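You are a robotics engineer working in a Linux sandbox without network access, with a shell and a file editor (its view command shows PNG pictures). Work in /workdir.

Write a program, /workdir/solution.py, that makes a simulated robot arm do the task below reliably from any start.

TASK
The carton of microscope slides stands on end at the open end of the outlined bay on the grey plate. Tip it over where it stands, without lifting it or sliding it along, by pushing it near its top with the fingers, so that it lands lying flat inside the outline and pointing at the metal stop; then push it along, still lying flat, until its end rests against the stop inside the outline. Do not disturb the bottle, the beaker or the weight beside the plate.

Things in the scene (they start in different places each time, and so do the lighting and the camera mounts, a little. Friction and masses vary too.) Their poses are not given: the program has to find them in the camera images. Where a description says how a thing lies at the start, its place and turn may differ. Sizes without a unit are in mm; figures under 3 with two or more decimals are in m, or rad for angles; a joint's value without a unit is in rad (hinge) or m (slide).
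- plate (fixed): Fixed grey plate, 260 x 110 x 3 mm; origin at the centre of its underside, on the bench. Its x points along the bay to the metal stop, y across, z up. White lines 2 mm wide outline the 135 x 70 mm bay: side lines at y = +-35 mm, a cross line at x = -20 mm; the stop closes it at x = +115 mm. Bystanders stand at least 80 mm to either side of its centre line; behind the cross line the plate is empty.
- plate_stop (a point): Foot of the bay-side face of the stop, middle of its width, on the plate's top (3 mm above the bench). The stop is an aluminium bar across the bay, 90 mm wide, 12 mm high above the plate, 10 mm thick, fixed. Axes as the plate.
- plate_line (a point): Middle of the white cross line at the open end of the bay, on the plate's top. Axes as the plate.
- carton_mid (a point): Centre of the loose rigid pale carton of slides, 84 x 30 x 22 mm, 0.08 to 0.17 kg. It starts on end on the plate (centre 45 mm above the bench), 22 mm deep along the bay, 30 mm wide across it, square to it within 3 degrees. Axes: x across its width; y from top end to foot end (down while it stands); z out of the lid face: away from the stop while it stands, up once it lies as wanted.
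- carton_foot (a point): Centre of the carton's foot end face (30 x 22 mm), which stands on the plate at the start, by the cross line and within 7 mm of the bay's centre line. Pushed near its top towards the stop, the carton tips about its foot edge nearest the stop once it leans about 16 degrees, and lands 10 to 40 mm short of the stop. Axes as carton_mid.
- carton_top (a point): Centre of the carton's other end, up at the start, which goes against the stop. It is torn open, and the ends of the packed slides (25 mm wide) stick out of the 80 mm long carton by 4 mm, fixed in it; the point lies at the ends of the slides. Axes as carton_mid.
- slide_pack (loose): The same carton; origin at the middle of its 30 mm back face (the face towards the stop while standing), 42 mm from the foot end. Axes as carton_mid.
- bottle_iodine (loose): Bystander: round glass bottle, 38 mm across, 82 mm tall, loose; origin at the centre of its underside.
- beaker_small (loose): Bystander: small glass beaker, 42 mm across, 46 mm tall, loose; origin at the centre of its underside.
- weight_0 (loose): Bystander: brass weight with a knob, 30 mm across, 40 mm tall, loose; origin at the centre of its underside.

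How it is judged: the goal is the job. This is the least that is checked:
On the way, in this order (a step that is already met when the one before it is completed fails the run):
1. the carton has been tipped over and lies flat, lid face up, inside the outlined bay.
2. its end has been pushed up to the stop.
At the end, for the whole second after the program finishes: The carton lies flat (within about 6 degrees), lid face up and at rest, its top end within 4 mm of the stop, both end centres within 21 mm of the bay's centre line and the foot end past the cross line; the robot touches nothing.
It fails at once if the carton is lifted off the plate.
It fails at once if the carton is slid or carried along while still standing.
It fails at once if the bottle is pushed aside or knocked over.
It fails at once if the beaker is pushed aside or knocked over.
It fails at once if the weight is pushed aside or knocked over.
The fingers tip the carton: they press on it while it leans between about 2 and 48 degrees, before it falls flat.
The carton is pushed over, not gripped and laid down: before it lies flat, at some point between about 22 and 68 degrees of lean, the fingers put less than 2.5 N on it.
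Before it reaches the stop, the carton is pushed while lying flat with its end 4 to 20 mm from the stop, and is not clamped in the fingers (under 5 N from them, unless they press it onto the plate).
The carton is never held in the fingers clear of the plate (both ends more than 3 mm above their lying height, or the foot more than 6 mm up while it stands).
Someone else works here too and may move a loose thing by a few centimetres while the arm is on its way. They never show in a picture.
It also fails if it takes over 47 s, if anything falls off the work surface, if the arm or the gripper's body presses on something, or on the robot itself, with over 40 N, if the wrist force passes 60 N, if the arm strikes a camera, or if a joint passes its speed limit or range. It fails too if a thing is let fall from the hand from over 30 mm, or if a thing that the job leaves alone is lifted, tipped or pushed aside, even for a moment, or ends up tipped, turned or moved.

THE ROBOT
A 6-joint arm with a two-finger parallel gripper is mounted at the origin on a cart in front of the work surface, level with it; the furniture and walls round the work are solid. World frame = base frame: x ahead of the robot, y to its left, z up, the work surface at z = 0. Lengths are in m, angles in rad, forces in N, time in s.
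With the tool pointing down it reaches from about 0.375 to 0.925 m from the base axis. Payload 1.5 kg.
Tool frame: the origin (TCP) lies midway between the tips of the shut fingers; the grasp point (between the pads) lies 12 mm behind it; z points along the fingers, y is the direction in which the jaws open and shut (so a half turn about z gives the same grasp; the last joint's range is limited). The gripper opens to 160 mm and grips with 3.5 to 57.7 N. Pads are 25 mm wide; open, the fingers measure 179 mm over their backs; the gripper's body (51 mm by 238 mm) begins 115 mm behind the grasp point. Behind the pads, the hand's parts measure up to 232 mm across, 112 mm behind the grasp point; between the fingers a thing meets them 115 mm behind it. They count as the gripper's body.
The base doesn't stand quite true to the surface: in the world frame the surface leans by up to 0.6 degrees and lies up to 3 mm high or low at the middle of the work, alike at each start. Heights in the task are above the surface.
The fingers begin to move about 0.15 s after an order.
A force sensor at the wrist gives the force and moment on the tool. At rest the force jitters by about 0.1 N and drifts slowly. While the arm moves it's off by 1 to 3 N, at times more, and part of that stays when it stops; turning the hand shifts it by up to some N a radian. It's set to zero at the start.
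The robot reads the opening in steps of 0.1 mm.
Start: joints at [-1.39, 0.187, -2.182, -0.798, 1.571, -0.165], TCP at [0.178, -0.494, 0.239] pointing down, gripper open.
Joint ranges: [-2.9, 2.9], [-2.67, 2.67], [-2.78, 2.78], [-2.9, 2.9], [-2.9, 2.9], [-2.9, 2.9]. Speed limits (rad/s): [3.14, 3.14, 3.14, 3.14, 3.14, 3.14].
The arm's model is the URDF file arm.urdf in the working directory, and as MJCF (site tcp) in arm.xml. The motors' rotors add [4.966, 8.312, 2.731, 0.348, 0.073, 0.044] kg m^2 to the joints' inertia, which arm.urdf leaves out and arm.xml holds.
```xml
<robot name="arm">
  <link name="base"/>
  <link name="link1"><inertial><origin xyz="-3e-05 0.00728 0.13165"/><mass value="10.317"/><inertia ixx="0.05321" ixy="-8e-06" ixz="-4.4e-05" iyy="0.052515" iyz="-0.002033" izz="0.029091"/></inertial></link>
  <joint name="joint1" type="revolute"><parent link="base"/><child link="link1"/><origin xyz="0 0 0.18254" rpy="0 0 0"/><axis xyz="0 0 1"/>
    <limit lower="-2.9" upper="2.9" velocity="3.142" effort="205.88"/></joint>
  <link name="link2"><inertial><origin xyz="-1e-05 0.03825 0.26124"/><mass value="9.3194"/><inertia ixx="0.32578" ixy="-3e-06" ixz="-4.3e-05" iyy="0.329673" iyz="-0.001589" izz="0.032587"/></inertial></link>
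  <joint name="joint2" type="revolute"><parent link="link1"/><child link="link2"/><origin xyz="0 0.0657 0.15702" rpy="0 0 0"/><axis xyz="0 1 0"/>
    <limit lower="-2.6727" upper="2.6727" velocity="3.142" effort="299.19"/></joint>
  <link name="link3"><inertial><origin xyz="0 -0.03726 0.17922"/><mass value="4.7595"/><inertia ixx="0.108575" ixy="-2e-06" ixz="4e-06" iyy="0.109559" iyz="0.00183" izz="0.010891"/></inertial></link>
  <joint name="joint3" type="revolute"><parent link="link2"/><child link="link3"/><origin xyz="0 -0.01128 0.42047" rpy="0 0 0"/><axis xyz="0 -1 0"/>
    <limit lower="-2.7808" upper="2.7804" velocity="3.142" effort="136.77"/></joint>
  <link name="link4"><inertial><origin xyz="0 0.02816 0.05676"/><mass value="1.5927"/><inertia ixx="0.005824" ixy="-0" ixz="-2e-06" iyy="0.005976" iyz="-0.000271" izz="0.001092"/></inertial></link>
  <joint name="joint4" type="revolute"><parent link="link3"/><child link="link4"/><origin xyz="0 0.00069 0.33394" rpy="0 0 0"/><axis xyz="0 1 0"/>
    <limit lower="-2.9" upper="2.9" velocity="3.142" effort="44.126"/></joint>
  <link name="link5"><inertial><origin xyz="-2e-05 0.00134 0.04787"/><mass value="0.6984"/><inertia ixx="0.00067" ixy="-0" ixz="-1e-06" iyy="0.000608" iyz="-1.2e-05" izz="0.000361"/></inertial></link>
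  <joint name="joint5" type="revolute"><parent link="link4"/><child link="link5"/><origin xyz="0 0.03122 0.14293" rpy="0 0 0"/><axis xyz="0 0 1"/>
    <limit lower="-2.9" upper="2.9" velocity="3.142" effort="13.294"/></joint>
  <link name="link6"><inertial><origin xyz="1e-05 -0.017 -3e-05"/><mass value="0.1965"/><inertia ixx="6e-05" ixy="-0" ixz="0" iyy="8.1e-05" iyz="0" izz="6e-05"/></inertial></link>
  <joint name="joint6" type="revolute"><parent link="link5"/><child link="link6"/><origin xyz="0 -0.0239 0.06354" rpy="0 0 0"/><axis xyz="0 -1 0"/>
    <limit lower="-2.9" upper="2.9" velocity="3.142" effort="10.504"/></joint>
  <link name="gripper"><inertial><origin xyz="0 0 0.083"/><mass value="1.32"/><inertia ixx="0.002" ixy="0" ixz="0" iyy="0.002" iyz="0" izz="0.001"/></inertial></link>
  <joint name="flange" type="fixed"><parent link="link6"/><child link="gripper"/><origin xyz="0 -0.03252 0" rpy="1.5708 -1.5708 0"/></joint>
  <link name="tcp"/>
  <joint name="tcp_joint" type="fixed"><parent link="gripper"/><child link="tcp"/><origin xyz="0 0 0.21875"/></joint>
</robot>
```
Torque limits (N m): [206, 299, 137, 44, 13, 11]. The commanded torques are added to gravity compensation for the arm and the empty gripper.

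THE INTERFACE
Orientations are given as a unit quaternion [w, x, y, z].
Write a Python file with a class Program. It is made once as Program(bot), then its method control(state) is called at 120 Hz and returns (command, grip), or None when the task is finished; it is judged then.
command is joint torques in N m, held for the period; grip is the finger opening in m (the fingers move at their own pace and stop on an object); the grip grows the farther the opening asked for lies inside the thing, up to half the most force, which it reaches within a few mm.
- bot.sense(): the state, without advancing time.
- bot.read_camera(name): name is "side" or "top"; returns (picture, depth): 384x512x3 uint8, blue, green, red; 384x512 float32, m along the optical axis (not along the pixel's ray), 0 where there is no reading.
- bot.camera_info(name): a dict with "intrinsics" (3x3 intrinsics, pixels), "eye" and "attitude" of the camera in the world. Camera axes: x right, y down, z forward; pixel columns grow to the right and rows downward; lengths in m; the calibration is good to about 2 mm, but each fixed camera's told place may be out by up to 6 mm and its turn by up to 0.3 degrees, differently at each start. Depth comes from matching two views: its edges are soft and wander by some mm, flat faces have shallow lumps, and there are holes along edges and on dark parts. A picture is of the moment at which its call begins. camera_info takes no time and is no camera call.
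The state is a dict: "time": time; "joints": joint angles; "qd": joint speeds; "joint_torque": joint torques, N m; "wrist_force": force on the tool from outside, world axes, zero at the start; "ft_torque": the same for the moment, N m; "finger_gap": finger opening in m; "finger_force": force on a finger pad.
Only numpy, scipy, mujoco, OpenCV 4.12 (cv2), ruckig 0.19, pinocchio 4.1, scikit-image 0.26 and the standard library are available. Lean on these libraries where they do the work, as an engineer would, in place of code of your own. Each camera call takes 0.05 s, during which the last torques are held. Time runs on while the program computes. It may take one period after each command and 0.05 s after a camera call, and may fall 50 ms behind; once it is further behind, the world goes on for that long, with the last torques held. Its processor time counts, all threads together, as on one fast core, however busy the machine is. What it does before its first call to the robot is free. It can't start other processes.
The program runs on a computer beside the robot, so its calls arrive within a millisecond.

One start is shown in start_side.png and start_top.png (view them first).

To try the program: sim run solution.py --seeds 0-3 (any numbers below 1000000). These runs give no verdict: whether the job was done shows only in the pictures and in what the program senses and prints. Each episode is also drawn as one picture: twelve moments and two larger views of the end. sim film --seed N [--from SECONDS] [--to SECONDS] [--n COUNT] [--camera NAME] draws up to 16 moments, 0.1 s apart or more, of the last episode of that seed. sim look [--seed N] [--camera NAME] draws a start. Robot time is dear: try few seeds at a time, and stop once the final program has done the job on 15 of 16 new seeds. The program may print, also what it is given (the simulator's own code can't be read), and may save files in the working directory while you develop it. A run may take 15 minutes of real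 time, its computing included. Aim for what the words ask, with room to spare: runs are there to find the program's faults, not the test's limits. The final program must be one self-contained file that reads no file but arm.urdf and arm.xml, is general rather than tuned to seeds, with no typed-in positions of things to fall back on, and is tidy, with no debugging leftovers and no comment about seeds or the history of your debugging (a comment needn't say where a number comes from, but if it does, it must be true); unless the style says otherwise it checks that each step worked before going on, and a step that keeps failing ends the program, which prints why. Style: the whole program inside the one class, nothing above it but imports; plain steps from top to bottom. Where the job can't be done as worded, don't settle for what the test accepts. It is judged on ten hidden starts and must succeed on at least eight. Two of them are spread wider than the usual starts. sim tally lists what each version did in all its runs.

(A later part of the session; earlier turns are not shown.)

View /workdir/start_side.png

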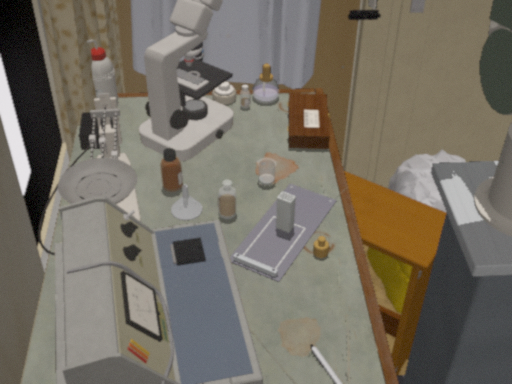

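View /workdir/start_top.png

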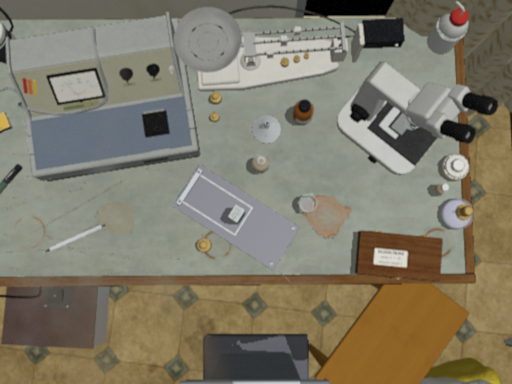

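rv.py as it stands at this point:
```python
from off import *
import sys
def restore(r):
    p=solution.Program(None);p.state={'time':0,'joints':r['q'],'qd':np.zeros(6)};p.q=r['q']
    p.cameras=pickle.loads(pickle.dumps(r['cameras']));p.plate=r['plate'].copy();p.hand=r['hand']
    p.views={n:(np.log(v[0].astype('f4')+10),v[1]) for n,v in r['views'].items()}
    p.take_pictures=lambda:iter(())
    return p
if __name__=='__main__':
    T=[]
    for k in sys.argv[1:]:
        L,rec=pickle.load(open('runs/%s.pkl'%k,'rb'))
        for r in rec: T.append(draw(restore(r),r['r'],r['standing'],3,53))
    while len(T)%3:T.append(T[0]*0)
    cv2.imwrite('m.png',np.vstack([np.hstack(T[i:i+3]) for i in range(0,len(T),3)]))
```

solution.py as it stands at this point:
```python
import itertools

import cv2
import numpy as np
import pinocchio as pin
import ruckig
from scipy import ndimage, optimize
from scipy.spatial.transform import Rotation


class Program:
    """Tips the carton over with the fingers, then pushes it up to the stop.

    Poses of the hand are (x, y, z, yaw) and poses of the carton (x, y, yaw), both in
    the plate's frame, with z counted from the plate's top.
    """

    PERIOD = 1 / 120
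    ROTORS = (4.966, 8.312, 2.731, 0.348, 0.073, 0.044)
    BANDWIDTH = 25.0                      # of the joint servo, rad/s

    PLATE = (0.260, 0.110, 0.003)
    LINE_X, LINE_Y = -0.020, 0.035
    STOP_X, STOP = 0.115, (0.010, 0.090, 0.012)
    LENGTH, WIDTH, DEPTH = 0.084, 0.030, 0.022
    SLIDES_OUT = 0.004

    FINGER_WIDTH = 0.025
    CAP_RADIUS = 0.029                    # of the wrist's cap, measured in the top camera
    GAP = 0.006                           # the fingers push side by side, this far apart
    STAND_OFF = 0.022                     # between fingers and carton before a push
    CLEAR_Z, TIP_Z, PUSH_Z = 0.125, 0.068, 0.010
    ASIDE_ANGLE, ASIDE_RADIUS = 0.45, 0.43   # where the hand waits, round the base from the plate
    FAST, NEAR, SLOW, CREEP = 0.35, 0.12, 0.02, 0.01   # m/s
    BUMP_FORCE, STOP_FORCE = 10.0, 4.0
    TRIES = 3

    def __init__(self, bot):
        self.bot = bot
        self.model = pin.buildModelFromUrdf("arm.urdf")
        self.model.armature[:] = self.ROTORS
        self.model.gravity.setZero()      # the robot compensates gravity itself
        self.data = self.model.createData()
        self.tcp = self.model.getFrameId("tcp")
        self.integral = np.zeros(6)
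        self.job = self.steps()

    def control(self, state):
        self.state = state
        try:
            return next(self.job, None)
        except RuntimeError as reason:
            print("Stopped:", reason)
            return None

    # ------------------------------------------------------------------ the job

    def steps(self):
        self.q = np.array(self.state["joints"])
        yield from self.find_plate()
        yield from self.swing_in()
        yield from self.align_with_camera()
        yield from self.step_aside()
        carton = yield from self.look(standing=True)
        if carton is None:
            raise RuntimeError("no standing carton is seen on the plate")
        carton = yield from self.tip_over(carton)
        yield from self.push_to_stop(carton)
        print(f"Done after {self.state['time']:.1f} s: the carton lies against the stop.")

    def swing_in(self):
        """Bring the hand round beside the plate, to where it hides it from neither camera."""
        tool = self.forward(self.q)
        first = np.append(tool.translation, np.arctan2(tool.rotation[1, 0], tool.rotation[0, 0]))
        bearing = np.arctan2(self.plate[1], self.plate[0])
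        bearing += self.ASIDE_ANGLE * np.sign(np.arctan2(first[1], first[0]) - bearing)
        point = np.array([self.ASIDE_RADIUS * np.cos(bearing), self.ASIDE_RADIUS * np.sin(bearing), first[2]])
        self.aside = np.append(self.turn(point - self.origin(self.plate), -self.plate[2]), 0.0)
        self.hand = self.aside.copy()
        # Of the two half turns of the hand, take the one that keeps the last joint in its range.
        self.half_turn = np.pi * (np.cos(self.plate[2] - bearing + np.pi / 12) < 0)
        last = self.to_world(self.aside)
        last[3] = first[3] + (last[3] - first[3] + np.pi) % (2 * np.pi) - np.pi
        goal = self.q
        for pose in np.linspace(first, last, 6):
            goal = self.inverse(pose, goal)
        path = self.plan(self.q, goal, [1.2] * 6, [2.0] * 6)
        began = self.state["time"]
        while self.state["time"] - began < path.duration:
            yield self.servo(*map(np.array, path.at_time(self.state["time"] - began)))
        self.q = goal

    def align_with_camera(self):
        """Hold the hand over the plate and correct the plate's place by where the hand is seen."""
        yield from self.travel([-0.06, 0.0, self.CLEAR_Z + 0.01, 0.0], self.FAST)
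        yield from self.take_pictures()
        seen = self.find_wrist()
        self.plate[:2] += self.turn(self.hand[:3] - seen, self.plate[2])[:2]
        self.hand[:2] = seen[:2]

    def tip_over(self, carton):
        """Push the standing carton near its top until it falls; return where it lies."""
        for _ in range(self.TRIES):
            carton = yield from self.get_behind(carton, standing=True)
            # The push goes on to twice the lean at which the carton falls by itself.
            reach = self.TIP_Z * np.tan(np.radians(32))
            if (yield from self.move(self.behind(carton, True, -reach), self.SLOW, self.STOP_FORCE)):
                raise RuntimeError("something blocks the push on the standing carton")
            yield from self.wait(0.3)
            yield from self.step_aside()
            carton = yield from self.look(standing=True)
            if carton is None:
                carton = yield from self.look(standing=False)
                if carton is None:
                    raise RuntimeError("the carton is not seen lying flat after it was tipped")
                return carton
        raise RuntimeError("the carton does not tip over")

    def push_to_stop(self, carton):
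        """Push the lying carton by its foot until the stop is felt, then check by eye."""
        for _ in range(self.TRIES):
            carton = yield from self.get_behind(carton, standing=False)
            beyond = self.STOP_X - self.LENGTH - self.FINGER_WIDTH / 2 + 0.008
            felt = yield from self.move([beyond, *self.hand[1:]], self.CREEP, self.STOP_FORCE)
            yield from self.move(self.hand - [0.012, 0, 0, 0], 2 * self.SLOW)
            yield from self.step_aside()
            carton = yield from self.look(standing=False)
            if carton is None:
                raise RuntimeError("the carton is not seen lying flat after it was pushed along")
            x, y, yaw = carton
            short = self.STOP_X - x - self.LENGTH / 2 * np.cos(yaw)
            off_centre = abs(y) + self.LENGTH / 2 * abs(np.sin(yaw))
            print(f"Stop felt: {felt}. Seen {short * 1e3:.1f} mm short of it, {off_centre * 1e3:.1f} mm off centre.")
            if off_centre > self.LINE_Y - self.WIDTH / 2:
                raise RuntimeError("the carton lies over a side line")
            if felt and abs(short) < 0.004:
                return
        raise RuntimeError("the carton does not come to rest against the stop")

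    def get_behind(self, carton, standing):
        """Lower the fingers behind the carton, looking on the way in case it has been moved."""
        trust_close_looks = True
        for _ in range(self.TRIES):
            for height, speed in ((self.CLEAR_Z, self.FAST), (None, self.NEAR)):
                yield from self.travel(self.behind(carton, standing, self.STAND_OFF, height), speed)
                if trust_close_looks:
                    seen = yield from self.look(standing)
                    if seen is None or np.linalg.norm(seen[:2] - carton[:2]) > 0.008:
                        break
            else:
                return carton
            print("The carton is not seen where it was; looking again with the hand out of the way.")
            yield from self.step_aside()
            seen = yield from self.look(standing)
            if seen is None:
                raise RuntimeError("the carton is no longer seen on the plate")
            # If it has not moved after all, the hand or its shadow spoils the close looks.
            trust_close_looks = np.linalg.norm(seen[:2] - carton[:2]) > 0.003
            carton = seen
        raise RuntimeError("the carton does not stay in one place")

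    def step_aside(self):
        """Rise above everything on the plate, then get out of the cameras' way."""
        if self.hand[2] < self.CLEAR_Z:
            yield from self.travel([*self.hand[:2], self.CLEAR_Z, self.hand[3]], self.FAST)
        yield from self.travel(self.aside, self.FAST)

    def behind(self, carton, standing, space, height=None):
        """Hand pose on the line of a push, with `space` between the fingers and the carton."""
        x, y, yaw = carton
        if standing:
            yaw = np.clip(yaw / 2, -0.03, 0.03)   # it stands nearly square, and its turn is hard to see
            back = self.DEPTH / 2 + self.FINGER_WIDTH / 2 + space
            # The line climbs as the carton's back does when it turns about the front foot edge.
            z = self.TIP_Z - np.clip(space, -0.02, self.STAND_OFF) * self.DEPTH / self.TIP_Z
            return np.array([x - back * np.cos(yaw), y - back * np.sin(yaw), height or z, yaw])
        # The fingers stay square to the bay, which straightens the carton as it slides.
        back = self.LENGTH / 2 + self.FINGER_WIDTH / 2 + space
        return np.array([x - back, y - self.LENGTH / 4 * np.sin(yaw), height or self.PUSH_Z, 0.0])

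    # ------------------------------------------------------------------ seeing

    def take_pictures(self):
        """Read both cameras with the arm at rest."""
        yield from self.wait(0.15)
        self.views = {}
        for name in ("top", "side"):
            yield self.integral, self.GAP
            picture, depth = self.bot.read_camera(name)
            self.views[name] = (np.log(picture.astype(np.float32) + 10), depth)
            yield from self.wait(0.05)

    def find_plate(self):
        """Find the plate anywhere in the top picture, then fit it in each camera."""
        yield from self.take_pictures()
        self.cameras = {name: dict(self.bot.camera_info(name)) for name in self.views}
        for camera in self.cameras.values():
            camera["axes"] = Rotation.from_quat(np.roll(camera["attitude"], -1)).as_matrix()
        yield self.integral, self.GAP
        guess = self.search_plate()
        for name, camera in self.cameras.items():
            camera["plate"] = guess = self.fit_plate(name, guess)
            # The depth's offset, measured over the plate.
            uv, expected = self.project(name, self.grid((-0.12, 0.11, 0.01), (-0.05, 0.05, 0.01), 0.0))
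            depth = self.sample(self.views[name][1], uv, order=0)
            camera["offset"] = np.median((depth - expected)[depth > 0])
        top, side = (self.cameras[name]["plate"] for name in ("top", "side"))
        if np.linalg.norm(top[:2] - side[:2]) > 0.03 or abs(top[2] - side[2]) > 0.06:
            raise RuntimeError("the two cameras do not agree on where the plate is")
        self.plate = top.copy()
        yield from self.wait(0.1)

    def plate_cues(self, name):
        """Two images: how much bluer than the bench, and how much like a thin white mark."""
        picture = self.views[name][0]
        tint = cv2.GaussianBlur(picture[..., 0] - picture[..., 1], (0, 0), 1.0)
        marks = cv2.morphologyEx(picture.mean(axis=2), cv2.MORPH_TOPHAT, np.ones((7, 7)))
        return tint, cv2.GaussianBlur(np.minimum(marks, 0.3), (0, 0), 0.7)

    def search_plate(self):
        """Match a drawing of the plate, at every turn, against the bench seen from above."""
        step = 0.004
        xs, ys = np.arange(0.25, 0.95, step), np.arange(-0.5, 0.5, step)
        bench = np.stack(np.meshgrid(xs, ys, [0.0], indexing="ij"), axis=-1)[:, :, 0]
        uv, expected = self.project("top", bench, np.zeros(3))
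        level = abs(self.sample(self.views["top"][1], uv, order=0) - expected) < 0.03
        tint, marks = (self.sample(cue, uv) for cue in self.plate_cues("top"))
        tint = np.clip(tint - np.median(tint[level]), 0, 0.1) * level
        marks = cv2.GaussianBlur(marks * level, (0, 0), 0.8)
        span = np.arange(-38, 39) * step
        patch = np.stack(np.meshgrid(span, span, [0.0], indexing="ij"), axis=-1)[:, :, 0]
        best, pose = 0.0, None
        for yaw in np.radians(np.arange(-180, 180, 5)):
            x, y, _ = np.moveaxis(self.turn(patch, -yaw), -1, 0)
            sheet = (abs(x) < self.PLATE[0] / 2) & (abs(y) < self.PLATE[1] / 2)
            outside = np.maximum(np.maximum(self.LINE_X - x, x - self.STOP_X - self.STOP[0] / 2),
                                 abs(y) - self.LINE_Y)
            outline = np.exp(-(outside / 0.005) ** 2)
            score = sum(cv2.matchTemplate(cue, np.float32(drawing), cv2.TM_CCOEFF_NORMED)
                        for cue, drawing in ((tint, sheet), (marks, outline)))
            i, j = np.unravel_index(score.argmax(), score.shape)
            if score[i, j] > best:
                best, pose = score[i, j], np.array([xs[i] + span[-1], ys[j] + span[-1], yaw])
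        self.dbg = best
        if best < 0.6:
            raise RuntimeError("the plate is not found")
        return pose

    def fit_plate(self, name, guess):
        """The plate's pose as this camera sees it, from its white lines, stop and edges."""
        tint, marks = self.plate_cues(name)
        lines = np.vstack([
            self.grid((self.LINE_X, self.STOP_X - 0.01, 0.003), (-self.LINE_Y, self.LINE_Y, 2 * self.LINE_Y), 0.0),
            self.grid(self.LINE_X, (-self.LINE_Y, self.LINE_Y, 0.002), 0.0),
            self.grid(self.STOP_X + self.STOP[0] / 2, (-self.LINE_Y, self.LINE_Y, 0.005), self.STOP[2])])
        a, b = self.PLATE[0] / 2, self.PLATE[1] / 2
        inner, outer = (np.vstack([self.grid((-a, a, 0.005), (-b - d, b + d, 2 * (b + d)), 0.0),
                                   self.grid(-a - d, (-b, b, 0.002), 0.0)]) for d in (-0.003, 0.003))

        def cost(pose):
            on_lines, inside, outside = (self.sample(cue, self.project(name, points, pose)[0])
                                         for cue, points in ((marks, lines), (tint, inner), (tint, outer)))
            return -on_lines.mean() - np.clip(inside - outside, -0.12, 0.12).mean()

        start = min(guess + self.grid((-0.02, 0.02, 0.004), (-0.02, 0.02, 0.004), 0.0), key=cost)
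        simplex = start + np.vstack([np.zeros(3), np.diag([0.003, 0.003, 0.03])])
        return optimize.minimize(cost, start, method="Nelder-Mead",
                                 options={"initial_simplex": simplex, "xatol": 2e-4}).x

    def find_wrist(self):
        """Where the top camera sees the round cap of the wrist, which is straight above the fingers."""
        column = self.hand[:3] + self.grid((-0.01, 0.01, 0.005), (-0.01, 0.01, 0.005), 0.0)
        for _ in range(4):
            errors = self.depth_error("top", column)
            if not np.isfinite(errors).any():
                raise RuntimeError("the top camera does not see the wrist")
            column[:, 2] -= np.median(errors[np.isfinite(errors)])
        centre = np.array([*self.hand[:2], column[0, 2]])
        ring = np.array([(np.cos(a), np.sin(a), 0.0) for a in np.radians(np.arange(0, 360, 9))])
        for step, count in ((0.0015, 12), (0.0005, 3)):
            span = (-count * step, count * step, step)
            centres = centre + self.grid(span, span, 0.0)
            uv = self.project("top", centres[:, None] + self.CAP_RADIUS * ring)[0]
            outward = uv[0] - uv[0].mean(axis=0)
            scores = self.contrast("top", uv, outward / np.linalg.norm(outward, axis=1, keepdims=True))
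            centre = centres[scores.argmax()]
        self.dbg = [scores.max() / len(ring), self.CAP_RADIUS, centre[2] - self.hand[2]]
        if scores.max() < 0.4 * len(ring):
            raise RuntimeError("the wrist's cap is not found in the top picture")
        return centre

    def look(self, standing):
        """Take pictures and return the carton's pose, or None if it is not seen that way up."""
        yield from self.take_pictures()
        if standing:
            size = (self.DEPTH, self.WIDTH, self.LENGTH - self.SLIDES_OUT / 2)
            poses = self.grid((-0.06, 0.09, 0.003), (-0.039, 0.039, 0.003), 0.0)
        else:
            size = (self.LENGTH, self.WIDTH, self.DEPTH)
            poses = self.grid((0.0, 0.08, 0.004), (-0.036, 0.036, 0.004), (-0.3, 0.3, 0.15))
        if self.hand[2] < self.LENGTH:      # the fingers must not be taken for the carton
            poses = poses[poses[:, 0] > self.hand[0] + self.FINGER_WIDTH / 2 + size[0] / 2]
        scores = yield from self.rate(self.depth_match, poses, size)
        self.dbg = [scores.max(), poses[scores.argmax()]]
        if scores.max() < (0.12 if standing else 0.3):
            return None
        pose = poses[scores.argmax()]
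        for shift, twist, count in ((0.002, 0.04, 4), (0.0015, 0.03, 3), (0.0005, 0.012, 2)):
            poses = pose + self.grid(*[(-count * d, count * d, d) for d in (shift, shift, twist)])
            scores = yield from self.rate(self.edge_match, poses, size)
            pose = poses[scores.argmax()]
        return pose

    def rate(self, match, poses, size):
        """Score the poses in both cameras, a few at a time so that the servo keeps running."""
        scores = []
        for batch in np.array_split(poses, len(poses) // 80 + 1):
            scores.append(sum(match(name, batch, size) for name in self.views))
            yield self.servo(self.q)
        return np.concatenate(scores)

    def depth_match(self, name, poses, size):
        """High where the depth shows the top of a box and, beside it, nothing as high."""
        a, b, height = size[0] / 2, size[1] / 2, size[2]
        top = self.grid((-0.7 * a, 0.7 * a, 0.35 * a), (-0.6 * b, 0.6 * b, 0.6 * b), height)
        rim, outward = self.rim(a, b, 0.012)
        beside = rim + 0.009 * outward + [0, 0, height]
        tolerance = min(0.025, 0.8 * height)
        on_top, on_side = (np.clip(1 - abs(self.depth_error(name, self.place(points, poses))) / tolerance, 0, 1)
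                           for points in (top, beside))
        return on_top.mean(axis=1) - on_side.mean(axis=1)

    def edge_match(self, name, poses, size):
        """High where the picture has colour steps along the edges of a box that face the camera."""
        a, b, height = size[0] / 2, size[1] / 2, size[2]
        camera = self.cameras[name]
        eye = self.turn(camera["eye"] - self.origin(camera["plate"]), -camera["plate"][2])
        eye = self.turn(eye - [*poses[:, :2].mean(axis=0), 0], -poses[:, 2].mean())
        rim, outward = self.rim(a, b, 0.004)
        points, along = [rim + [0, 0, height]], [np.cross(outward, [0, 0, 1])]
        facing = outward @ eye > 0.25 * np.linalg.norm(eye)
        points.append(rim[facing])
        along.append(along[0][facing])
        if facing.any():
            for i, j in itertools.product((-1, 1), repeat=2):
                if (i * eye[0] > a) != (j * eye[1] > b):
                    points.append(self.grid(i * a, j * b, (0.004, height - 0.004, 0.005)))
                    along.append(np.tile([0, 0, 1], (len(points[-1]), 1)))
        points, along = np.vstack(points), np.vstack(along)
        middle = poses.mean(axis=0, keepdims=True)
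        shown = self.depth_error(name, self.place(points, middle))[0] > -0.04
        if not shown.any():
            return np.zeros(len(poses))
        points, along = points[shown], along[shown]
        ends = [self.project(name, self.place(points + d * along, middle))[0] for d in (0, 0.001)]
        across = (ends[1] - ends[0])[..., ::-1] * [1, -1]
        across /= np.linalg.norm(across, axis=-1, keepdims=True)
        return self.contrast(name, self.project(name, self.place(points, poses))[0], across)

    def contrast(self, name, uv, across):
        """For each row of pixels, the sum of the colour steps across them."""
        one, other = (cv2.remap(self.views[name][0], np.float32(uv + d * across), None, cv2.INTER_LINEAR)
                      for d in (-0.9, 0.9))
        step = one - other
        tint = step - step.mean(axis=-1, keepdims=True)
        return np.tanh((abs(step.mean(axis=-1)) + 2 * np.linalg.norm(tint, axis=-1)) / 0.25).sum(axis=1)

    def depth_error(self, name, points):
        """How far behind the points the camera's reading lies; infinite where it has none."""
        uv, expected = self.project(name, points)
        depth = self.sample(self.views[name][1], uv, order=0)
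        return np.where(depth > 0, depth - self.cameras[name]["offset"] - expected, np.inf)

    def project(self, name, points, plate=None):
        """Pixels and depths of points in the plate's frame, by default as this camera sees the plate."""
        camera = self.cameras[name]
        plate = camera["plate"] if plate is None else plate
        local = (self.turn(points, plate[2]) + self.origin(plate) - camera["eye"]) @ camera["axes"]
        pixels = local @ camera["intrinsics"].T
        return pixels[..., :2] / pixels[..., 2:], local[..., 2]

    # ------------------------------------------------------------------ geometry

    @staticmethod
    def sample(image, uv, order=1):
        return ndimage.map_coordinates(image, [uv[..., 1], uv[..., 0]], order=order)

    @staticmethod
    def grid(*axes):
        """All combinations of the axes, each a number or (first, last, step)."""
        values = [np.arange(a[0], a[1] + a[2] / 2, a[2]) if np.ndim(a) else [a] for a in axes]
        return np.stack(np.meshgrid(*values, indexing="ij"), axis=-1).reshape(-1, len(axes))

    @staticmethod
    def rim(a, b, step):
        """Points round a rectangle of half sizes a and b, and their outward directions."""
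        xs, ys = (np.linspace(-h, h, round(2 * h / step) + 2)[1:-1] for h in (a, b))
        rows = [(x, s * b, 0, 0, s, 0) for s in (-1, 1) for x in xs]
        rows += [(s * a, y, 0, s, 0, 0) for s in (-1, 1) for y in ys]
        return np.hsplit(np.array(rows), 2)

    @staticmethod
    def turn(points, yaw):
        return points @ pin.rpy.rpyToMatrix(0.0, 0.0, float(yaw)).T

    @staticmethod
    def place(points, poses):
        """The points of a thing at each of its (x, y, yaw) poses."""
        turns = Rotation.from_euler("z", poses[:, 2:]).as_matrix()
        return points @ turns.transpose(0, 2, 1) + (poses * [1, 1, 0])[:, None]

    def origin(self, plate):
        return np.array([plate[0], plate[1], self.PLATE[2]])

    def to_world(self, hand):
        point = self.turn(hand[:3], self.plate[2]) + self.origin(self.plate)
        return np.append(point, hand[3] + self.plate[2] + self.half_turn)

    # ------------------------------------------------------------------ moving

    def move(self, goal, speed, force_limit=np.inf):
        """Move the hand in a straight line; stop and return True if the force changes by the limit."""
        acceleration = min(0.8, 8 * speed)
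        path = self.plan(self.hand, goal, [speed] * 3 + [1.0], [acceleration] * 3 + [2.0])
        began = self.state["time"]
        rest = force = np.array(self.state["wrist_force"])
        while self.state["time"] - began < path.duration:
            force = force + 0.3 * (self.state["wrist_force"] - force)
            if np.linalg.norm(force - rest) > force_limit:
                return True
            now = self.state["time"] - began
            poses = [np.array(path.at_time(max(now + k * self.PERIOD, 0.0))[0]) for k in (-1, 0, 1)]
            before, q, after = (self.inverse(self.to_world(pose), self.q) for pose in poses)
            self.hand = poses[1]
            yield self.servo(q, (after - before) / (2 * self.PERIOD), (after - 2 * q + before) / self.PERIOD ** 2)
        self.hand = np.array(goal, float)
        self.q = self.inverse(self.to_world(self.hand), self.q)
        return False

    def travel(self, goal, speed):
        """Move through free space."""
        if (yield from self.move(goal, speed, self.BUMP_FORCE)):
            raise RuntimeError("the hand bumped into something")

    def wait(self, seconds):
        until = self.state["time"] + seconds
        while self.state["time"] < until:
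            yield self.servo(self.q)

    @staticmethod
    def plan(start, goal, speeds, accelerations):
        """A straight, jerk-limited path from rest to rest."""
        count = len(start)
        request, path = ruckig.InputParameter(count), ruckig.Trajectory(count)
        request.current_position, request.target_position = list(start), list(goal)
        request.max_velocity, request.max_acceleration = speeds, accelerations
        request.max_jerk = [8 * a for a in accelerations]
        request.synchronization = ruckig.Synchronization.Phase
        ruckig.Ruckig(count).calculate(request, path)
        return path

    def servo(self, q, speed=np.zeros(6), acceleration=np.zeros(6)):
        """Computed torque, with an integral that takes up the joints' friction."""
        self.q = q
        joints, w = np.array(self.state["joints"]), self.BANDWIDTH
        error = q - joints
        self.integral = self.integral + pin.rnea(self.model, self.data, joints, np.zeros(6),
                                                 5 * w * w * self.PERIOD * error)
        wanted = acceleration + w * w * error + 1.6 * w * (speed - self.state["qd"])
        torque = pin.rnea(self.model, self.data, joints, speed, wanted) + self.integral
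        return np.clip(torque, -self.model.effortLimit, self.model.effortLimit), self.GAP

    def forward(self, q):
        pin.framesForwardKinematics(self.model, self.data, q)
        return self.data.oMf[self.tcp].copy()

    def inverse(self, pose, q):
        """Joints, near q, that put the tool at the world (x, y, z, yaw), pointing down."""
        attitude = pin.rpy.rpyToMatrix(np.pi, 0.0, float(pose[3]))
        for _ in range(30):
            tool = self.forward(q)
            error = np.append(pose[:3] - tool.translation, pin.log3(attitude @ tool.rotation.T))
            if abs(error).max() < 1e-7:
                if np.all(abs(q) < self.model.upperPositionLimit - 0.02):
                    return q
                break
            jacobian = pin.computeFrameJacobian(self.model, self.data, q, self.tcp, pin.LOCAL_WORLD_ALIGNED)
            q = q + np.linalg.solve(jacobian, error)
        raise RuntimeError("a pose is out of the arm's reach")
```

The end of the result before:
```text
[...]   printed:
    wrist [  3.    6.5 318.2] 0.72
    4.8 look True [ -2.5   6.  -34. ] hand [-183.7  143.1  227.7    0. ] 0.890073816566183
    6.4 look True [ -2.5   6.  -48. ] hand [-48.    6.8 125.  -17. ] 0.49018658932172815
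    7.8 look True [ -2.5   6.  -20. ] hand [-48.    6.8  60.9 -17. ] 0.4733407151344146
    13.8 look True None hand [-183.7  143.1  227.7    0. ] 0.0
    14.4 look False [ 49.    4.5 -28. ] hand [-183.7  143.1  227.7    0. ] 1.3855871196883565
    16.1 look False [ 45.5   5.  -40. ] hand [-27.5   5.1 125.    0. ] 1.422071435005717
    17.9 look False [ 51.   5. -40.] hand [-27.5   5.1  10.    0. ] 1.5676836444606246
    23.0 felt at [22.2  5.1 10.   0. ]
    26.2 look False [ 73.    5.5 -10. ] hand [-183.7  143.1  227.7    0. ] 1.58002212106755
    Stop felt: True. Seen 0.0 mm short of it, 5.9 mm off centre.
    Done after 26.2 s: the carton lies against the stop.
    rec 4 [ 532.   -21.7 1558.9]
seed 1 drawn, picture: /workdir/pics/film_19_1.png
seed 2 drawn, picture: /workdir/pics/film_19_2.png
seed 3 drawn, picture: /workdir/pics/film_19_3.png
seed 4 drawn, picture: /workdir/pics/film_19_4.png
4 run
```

```bash
cd /workdir; cat > a.py <<'E'
from rv import *
T=[];G=[]
for k in sys.argv[1:]:
    L,rec=pickle.load(open('runs/%s.pkl'%k,'rb'))
    row=[]
    for r in [rec[1],[x for x in rec if x['hand'][2]<.02][0],rec[-1]]:
        p=restore(r);im=draw(p,r['r'],r['standing'],4,45)
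        if r['hand'][2]<.02:
            c=p.project('side',np.array([.04,0,.03]))[0]*4
            for u in p.project('side',r['hand'][:3]+p.grid((-.0125,.0125,.025),(-.0125,.0125,.025),(0,.03,.03)))[0]:
                cv2.circle(im,tuple(((u+.5)*4-c.astype(int)+[540,180]).astype(int)),2,(0,255,255),-1)
        row.append(im[:,360:] if len(row)<2 else im)
    g=np.full((360,480,3),255,'u1')
    for j,col in((5,(0,0,255)),(6,(0,160,0)),(7,(255,0,0)),(11,(0,0,0))):
        cv2.polylines(g,[np.c_[L[:,0]*16,180-L[:,j]*30].astype('i4')],False,col)
    T.append(np.hstack(row+[g]));print(k,abs(L[100:,8:11]).max(0)*1e3,L[:,11].max(),L[-1,12])
cv2.imwrite('m.png',np.vstack(T))
E
python a.py 3 2 5 4; python - <<'E'
from rv import *
L,rec=pickle.load(open('runs/3.pkl','rb'));o=[]
for r in rec[:2]:
    p=restore(r);print(run(p,p.look(True)),p.dbg)
    dep=r['views']['side'][1];P=cloud(dep,p.cameras['side'])
    h=cv2.applyColorMap(np.clip((P[...,2]+.01)/.11*255,0,255).astype('u1'),cv2.COLORMAP_TURBO);h[dep==0]=0
    o+=[cv2.resize(x[150:270,240:340],None,fx=4,fy=4,interpolation=0) for x in(r['views']['side'][0],h)]
cv2.imwrite('m2.png',np.hstack(o))
E
```

View /workdir/m.png

View /workdir/m2.png

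```text
3 [1.429 1.323 0.949] 2.298859921264289 0.005979999999999999
2 [1.505 1.177 0.888] 1.855940655368613 0.005979999999999999
5 [1.421 1.613 1.033] 1.9807074699201621 0.005979999999999999
4 [1.484 1.836 0.873] 2.1049754665000364 0.005979999999999999
[-0.009 -0.     0.024] [np.float64(0.6835535270211928), array([-0.006,  0.003,  0.   ])]
[ 0.007 -0.015  0.024] [np.float64(0.28674044522939196), array([ 0.006, -0.012,  0.   ])]
```

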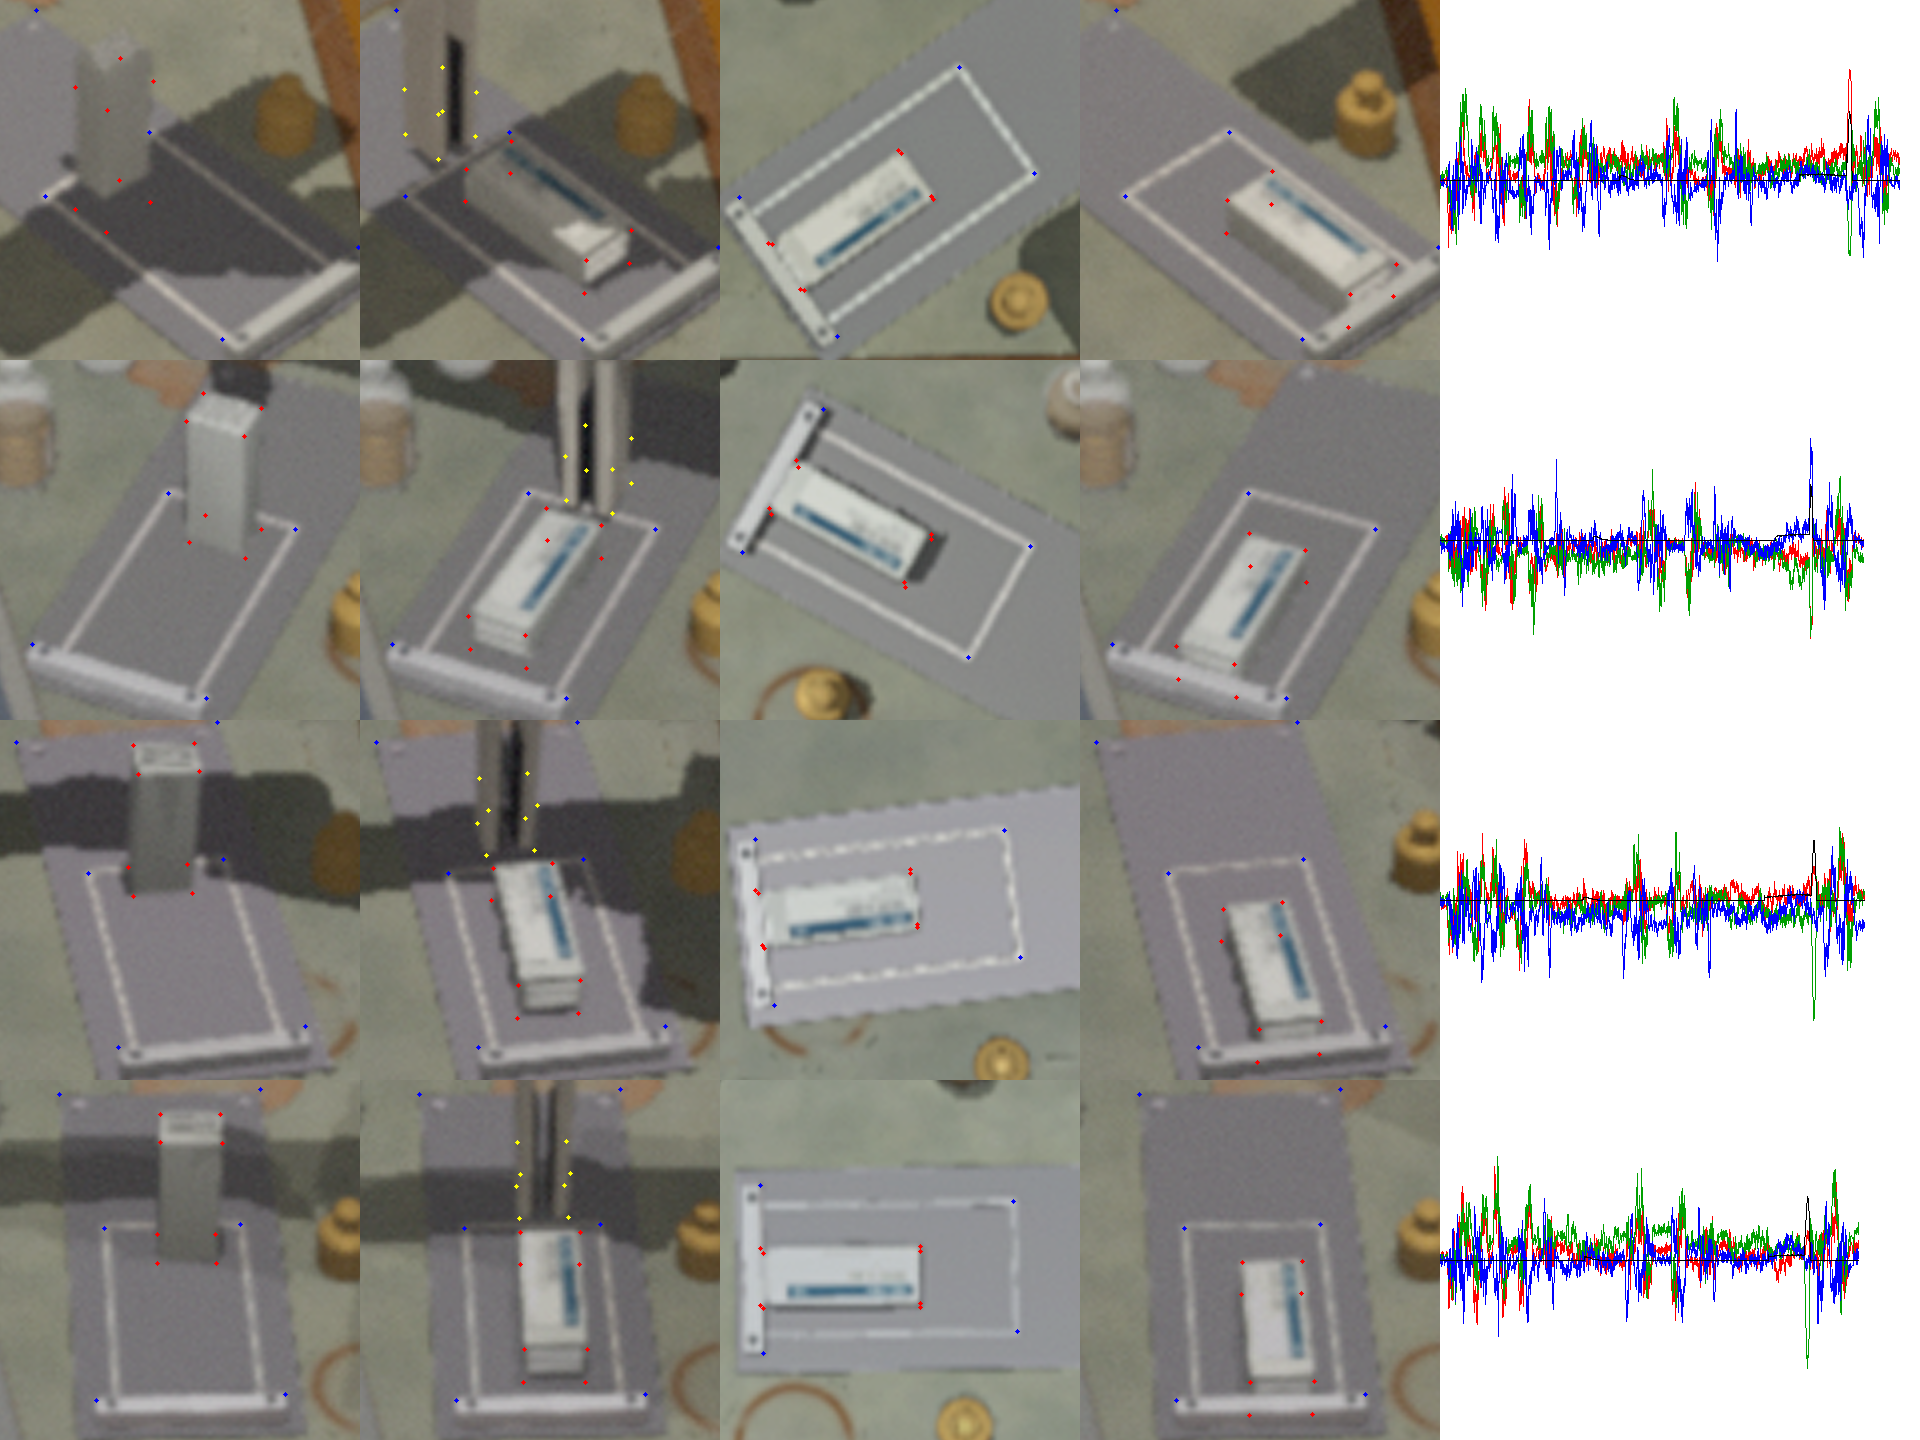

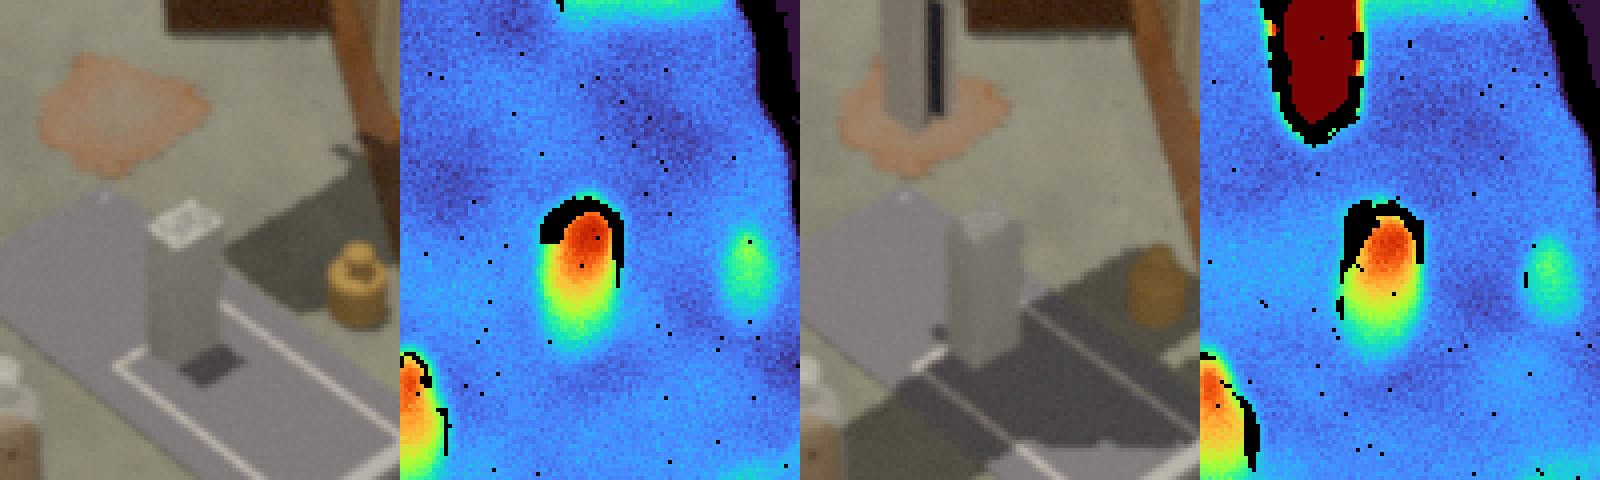

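```bash
cd /workdir; python - <<'E'
s=open('solution.py').read()
def rep(a,b):
    global s
    assert s.count(a)==1,a
    s=s.replace(a,b)
i=s.index("    def depth_match");j=s.index("    def edge_match")
s=s[:i]+'''    def depth_match(self, name, poses, size):
        """High where the depth shows the faces of a box and, round its top, nothing as high."""
        a, b, height = size[0] / 2, size[1] / 2, size[2]
        eye = self.eye_from(name, poses) - [0, 0, height / 2]
        half = np.array([a, b, height / 2])
        tolerance = min(0.025, 0.8 * height)

        def agreement(points):
            errors = self.depth_error(name, self.place(points, poses))
            return np.clip(1 - abs(errors) / tolerance, 0, 1).mean(axis=1)

        faces = []
        for axis in range(3):
            spans = [np.sign(eye[k]) if k == axis else (-0.6, 0.6, 0.6) for k in range(3)]
            faces.append(agreement(self.grid(*spans) * half + [0, 0, height / 2]))
        rim, outward = self.rim(a, b, 0.012)
        apparent_areas = abs(eye) / half
        return np.average(faces, axis=0, weights=apparent_areas) - agreement(rim + 0.009 * outward + [0, 0, height])

'''+s[j:]
rep("""        camera = self.cameras[name]
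        eye = self.turn(camera["eye"] - self.origin(camera["plate"]), -camera["plate"][2])
        eye = self.turn(eye - [*poses[:, :2].mean(axis=0), 0], -poses[:, 2].mean())
""","""        eye = self.eye_from(name, poses)
""")
rep("""    def depth_error(""",'''    def eye_from(self, name, poses):
        """The camera's place in the frame of a thing at the mean of the poses."""
        camera = self.cameras[name]
        x, y, yaw = poses.mean(axis=0)
        eye = self.turn(camera["eye"] - self.origin(camera["plate"]), -camera["plate"][2])
        return self.turn(eye - [x, y, 0], -yaw)

    def depth_error(''')
rep("size = (self.LENGTH, self.WIDTH, self.DEPTH)","size = (self.LENGTH - self.SLIDES_OUT, self.WIDTH, self.DEPTH)")
rep("""            pose = poses[scores.argmax()]
        return pose
""","""            pose = poses[scores.argmax()]
        return pose if standing else pose + [self.SLIDES_OUT / 2, 0, 0]
""")
rep("self.FINGER_WIDTH / 2 + 0.008","self.FINGER_WIDTH / 2 + 0.015")
open('solution.py','w').write(s)
E
cat > b.py <<'E'
from rv import *
def test(tag,p,st):
    V=p.views;c=run(p,p.look(st));o=[tag,st,None if c is None else c*1e3,'%.2f'%p.dbg[0]]
    if c is not None:
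      for n in V:
        p.views={n:V[n]};c2=run(p,p.look(st));o+=['|',n,'%.2f'%p.dbg[0],(p.dbg[1]-c)[:2]*1e3,None if c2 is None else (c2-c)[:2]*1e3]
    print(*o)
np.set_printoptions(precision=1)
for k in range(12):
    p=make(load(k));p.hand=np.array([0,0,1,0.]);run(p,p.find_plate());p.take_pictures=lambda:iter(());test(k,p,True)
for k in sys.argv[1:]:
    L,rec=pickle.load(open('runs/%s.pkl'%k,'rb'))
    for r in rec:
        if r['hand'] is not None: test('r%s z%3d'%(k,r['hand'][2]*1e3),restore(r),r['standing'])
E
python b.py 0 1 2 3 4 5
```

```text
0 True [ 3.  5. 22.] 0.91 | top 0.47 [-6.  4.] [-0.5  0. ] | side 0.64 [-6. -5.] [1. 0.]
1 True [-9.  -0.5  6. ] 0.93 | top 0.36 [6.  6.5] [-0.5  1. ] | side 0.62 [-3.   3.5] [ 0.5 -0.5]
2 True [-1.5  4.5 -6. ] 0.95 | top 0.47 [1.5 4.5] [ 0. -1.] | side 0.58 [-4.5 -4.5] [ 0.5 -0. ]
3 True [ -9.5   0.  -52. ] 0.98 | top 0.34 [0.5 6. ] [-0.5  0. ] | side 0.65 [-2.5  3. ] [ 1.  -0.5]
4 True [ -2.5   6.  -24. ] 0.87 | top 0.49 [-3.5 -3. ] [-0.5  0. ] | side 0.47 [-6.5  6. ] [ 0.5 -0.5]
5 True [-10.5  -0.5 -16. ] 0.92 | top 0.44 [-4.5  0.5] [-1.   0.5] | side 0.50 [-1.5  0.5] [1. 0.]
6 True [  6.    2.5 -52. ] 0.97 | top 0.50 [0.  3.5] [0. 0.] | side 0.56 [-9.   0.5] [ 0.5 -0. ]
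7 True [-6.  5. 58.] 1.11 | top 0.44 [ 0. -2.] [-1.5  0. ] | side 0.67 [ 0. -2.] [2. 0.]
8 True [ -4.5  -1.  -12. ] 0.93 | top 0.35 [-1.5 -2. ] [-0.5  0.5] | side 0.60 [-4.5  1. ] [1. 0.]
9 True [  2.    4.5 -16. ] 1.16 | top 0.66 [1.  4.5] [-0.5  1. ] | side 0.60 [-8.   4.5] [ 1. -1.]
10 True [-2.5 -4.  58. ] 1.11 | top 0.57 [-0.5  1. ] [-1.   0.5] | side 0.66 [-9.5 -5. ] [ 1. -0.]
11 True [ -9.5   5.5 -74. ] 1.05 | top 0.38 [3.5 3.5] [0. 0.] | side 0.67 [0.5 3.5] [1.5 1. ]
r0 z125 True [-9. -1. 30.] 0.61 | top 0.05 [ 30. -26.] None | side 0.61 [-3. -2.] [0. 0.]
r0 z 60 True [ -8.  -1. -28.] 0.68 | top 0.07 [26.  4.] None | side 0.68 [-4. -2.] [-1.  0.]
r0 z125 True [ -9.5  -0.5 -16. ] 0.89 | top 0.35 [0.5 9.5] [0.  0.5] | side 0.58 [0.5 0.5] [ 0. -0.]
r0 z125 True [ -9.  -1. 128.] 0.66 | top 0.10 [51.  1.] None | side 0.66 [0. 1.] [-0.5  0.5]
r0 z 60 True [ -9.5  -0.5 -14. ] 0.65 | top 0.12 [  0.5 -38.5] None | side 0.65 [ 0.5 -2.5] [ 0. -0.]
r1 z125 True [ 3.5  5.5 40. ] 0.85 | top 0.34 [5.5 0.5] [-0.5 -1. ] | side 0.58 [-3.5 -8.5] [-0. -0.]
r1 z 60 True [ 3.5  5.5 40. ] 0.82 | top 0.42 [5.5 0.5] [0. 0.] | side 0.60 [-3.5 -5.5] [-0.   0.5]
r1 z125 True [ 80.5   9.5 -44. ] 0.38 | top 0.14 [ -5.5 -12.5] [0.5 1. ] | side 0.26 [ 0.5 -9.5] [-2.  -5.5]
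r1 z125 False [54.   5.5 24. ] 1.48 | top 0.82 [-2.   2.5] [3.5 0.5] | side 0.74 [-6.  -5.5] [ -0.5 -10. ]
r1 z125 False [53.5  5.5 10. ] 1.50 | top 0.77 [ 6.5 -1.5] [7.5 0.5] | side 0.73 [ 6.5 -1.5] [ -0.5 -10. ]
r1 z 10 False [52.5  5.5  0. ] 1.49 | top 0.78 [-4.5  2.5] [6.5 0.5] | side 0.74 [ 3.5 -1.5] [0. 0.]
r1 z125 False [72.   4.5 -2. ] 1.38 | top 0.73 [4.  3.5] [0.  0.5] | side 0.67 [ 4.  -4.5] [0. 0.]
r2 z227 True [-1.5  4.5 12. ] 0.92 | top 0.42 [-1.5  1.5] [ 0. -1.] | side 0.62 [-1.5 -4.5] [ 0.5 -0. ]
r2 z125 True [-1.5  4.5 18. ] 0.76 | top 0.26 [10.5  4.5] [ 1. -1.] | side 0.63 [-1.5 -4.5] [0.5 0. ]
r2 z 60 True [ -1.    4.5 -22. ] 0.78 | top 0.27 [7.  7.5] [ 0.5 -0.5] | side 0.56 [-2.  -4.5] [-0.5 -0. ]
r2 z227 True [ 76.    0.5 -76. ] 0.38 | top 0.14 [-16.   -3.5] [-13.    6.5] | side 0.26 [-7.   2.5] [0.  0.5]
r2 z227 False [ 51.    1.5 -42. ] 1.44 | top 0.82 [ 1.  -1.5] [3.5 0. ] | side 0.74 [-3.   2.5] [-0.5  0. ]
r2 z125 False [ 67.5   1.  -40. ] 1.28 | top 0.70 [-3.5 -1. ] [1. 0.] | side 0.76 [-23.5  -1. ] [-17.5  -8.5]
r2 z 10 False [ 50.5   1.5 -40. ] 1.48 | top 0.85 [13.5 -5.5] [ 7.5 -0.5] | side 0.83 [-2.5  2.5] [ 0. -0.]
r2 z227 False [72.5  3.  12. ] 1.37 | top 0.72 [-0.5 -3. ] [1. 0.] | side 0.73 [7.5 1. ] [ 0.  -1.5]
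r3 z227 True [-9.  -0.5 28. ] 0.96 | top 0.39 [0.  3.5] [-0.5  1.5] | side 0.59 [0.  0.5] [ 0.5 -0.5]
r3 z125 True [ -8.5  -1.  -26. ] 0.61 | top 0.05 [ 23.5 -32. ] None | side 0.61 [-0.5  1. ] [0. 0.]
r3 z227 True [-8.5 -0.5 16. ] 0.94 | top 0.39 [-6.5  6.5] [-1.  1.] | side 0.58 [-3.5  0.5] [-0.  -0.5]
r3 z227 True [28.5  6.5 54. ] 0.31 | top 0.09 [40.5 -9.5] None | side 0.26 [-4.5 -3.5] [-0.5  6. ]
r3 z227 False [44.5  0.5 24. ] 1.42 | top 0.84 [-0.5 -0.5] [2. 1.] | side 0.66 [-0.5 -0.5] [-0.5 -0.5]
r3 z125 False [ 48.   -8.5 376. ] 1.00 | top 0.43 [4.  4.5] [11.5  9.5] | side 0.80 [-8.   8.5] [-3.5  8.5]
r3 z 10 False [ 49.5  -9.  400. ] 1.10 | top 0.51 [10.5  5. ] [2. 0.] | side 0.77 [-5.5  9. ] [-5.5  8.5]
r3 z227 False [72.5 -0.   0. ] 1.49 | top 0.78 [-8.5  0. ] [1.  0.5] | side 0.75 [3.5 0. ] [-0. -1.]
r4 z227 True [ -2.5   6.  -28. ] 1.01 | top 0.53 [-3.5 -3. ] [-0.5 -0. ] | side 0.58 [-3.5  3. ] [ 1.  -0.5]
r4 z125 True [ -2.5   6.  -52. ] 0.92 | top 0.45 [-3.5  0. ] [-0.5  0. ] | side 0.48 [-3.5  6. ] [1. 0.]
r4 z 60 True [ -2.5   6.  -26. ] 0.84 | top 0.41 [-3.5 -3. ] [-0.5 -0. ] | side 0.49 [-9.5  3. ] [1. 0.]
r4 z227 True [56.   4.5  8. ] 0.32 | top 0.11 [ 10.  -10.5] None | side 0.25 [7.  1.5] [ 0.5 -2. ]
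r4 z227 False [ 49.5   4.5 -28. ] 1.40 | top 0.84 [6.5 3.5] [ 2. -1.] | side 0.61 [ 2.5 -4.5] [-0.5  0.5]
r4 z125 False [ 49.5   4.5 -40. ] 1.48 | top 0.89 [ 6.5 -0.5] [ 2. -1.] | side 0.71 [2.5 3.5] [-0.5  0.5]
r4 z 10 False [ 49.5   5.  -28. ] 1.55 | top 0.84 [10.5 -1. ] [ 2. -1.] | side 0.79 [ 2.5 -1. ] [-0.5 -0. ]
r4 z227 False [ 73.    5.5 -12. ] 1.50 | top 0.84 [ 3.  -1.5] [ 0.  -0.5] | side 0.75 [-1.   2.5] [0.  0.5]
r5 z227 True [-10.   0. -62.] 1.01 | top 0.37 [1. 6.] [0. 0.] | side 0.72 [-2.  0.] [ 1.5 -0.5]
r5 z125 True [  -8.5    0.  -140. ] 0.93 | top 0.32 [-3.5  6. ] [-0.5  0.5] | side 0.67 [-3.5 -0. ] [-0. -0.]
r5 z 60 True [ -9.5   0.  -50. ] 1.02 | top 0.37 [-2.5  3. ] [-0.5  0.5] | side 0.68 [-2.5 -0. ] [ 1. -0.]
r5 z227 True [  55.5   -9.  -198. ] 0.32 | top 0.09 [22.5 -0. ] None | side 0.26 [-34.5  12. ] [-23.    2.5]
r5 z227 False [ 44.5  -4.  -18. ] 1.46 | top 0.88 [7.5 4. ] [4.5 0. ] | side 0.71 [-8.5  0. ] [0. 0.]
r5 z125 False [ 44.5  -4.  -40. ] 1.30 | top 0.78 [3.5 0. ] [4. 0.] | side 0.73 [-8.5  4. ] [ 0. -0.]
r5 z 10 False [ 44.   -3.5 -54. ] 1.43 | top 0.82 [16.   3.5] [ 4.5 -0.5] | side 0.78 [ 0.  -0.5] [0.5 0. ]
r5 z227 False [75.5 -2.5 12. ] 1.44 | top 0.81 [4.5 2.5] [14.5  0.5] | side 0.63 [-7.5  2.5] [0. 0.]
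```

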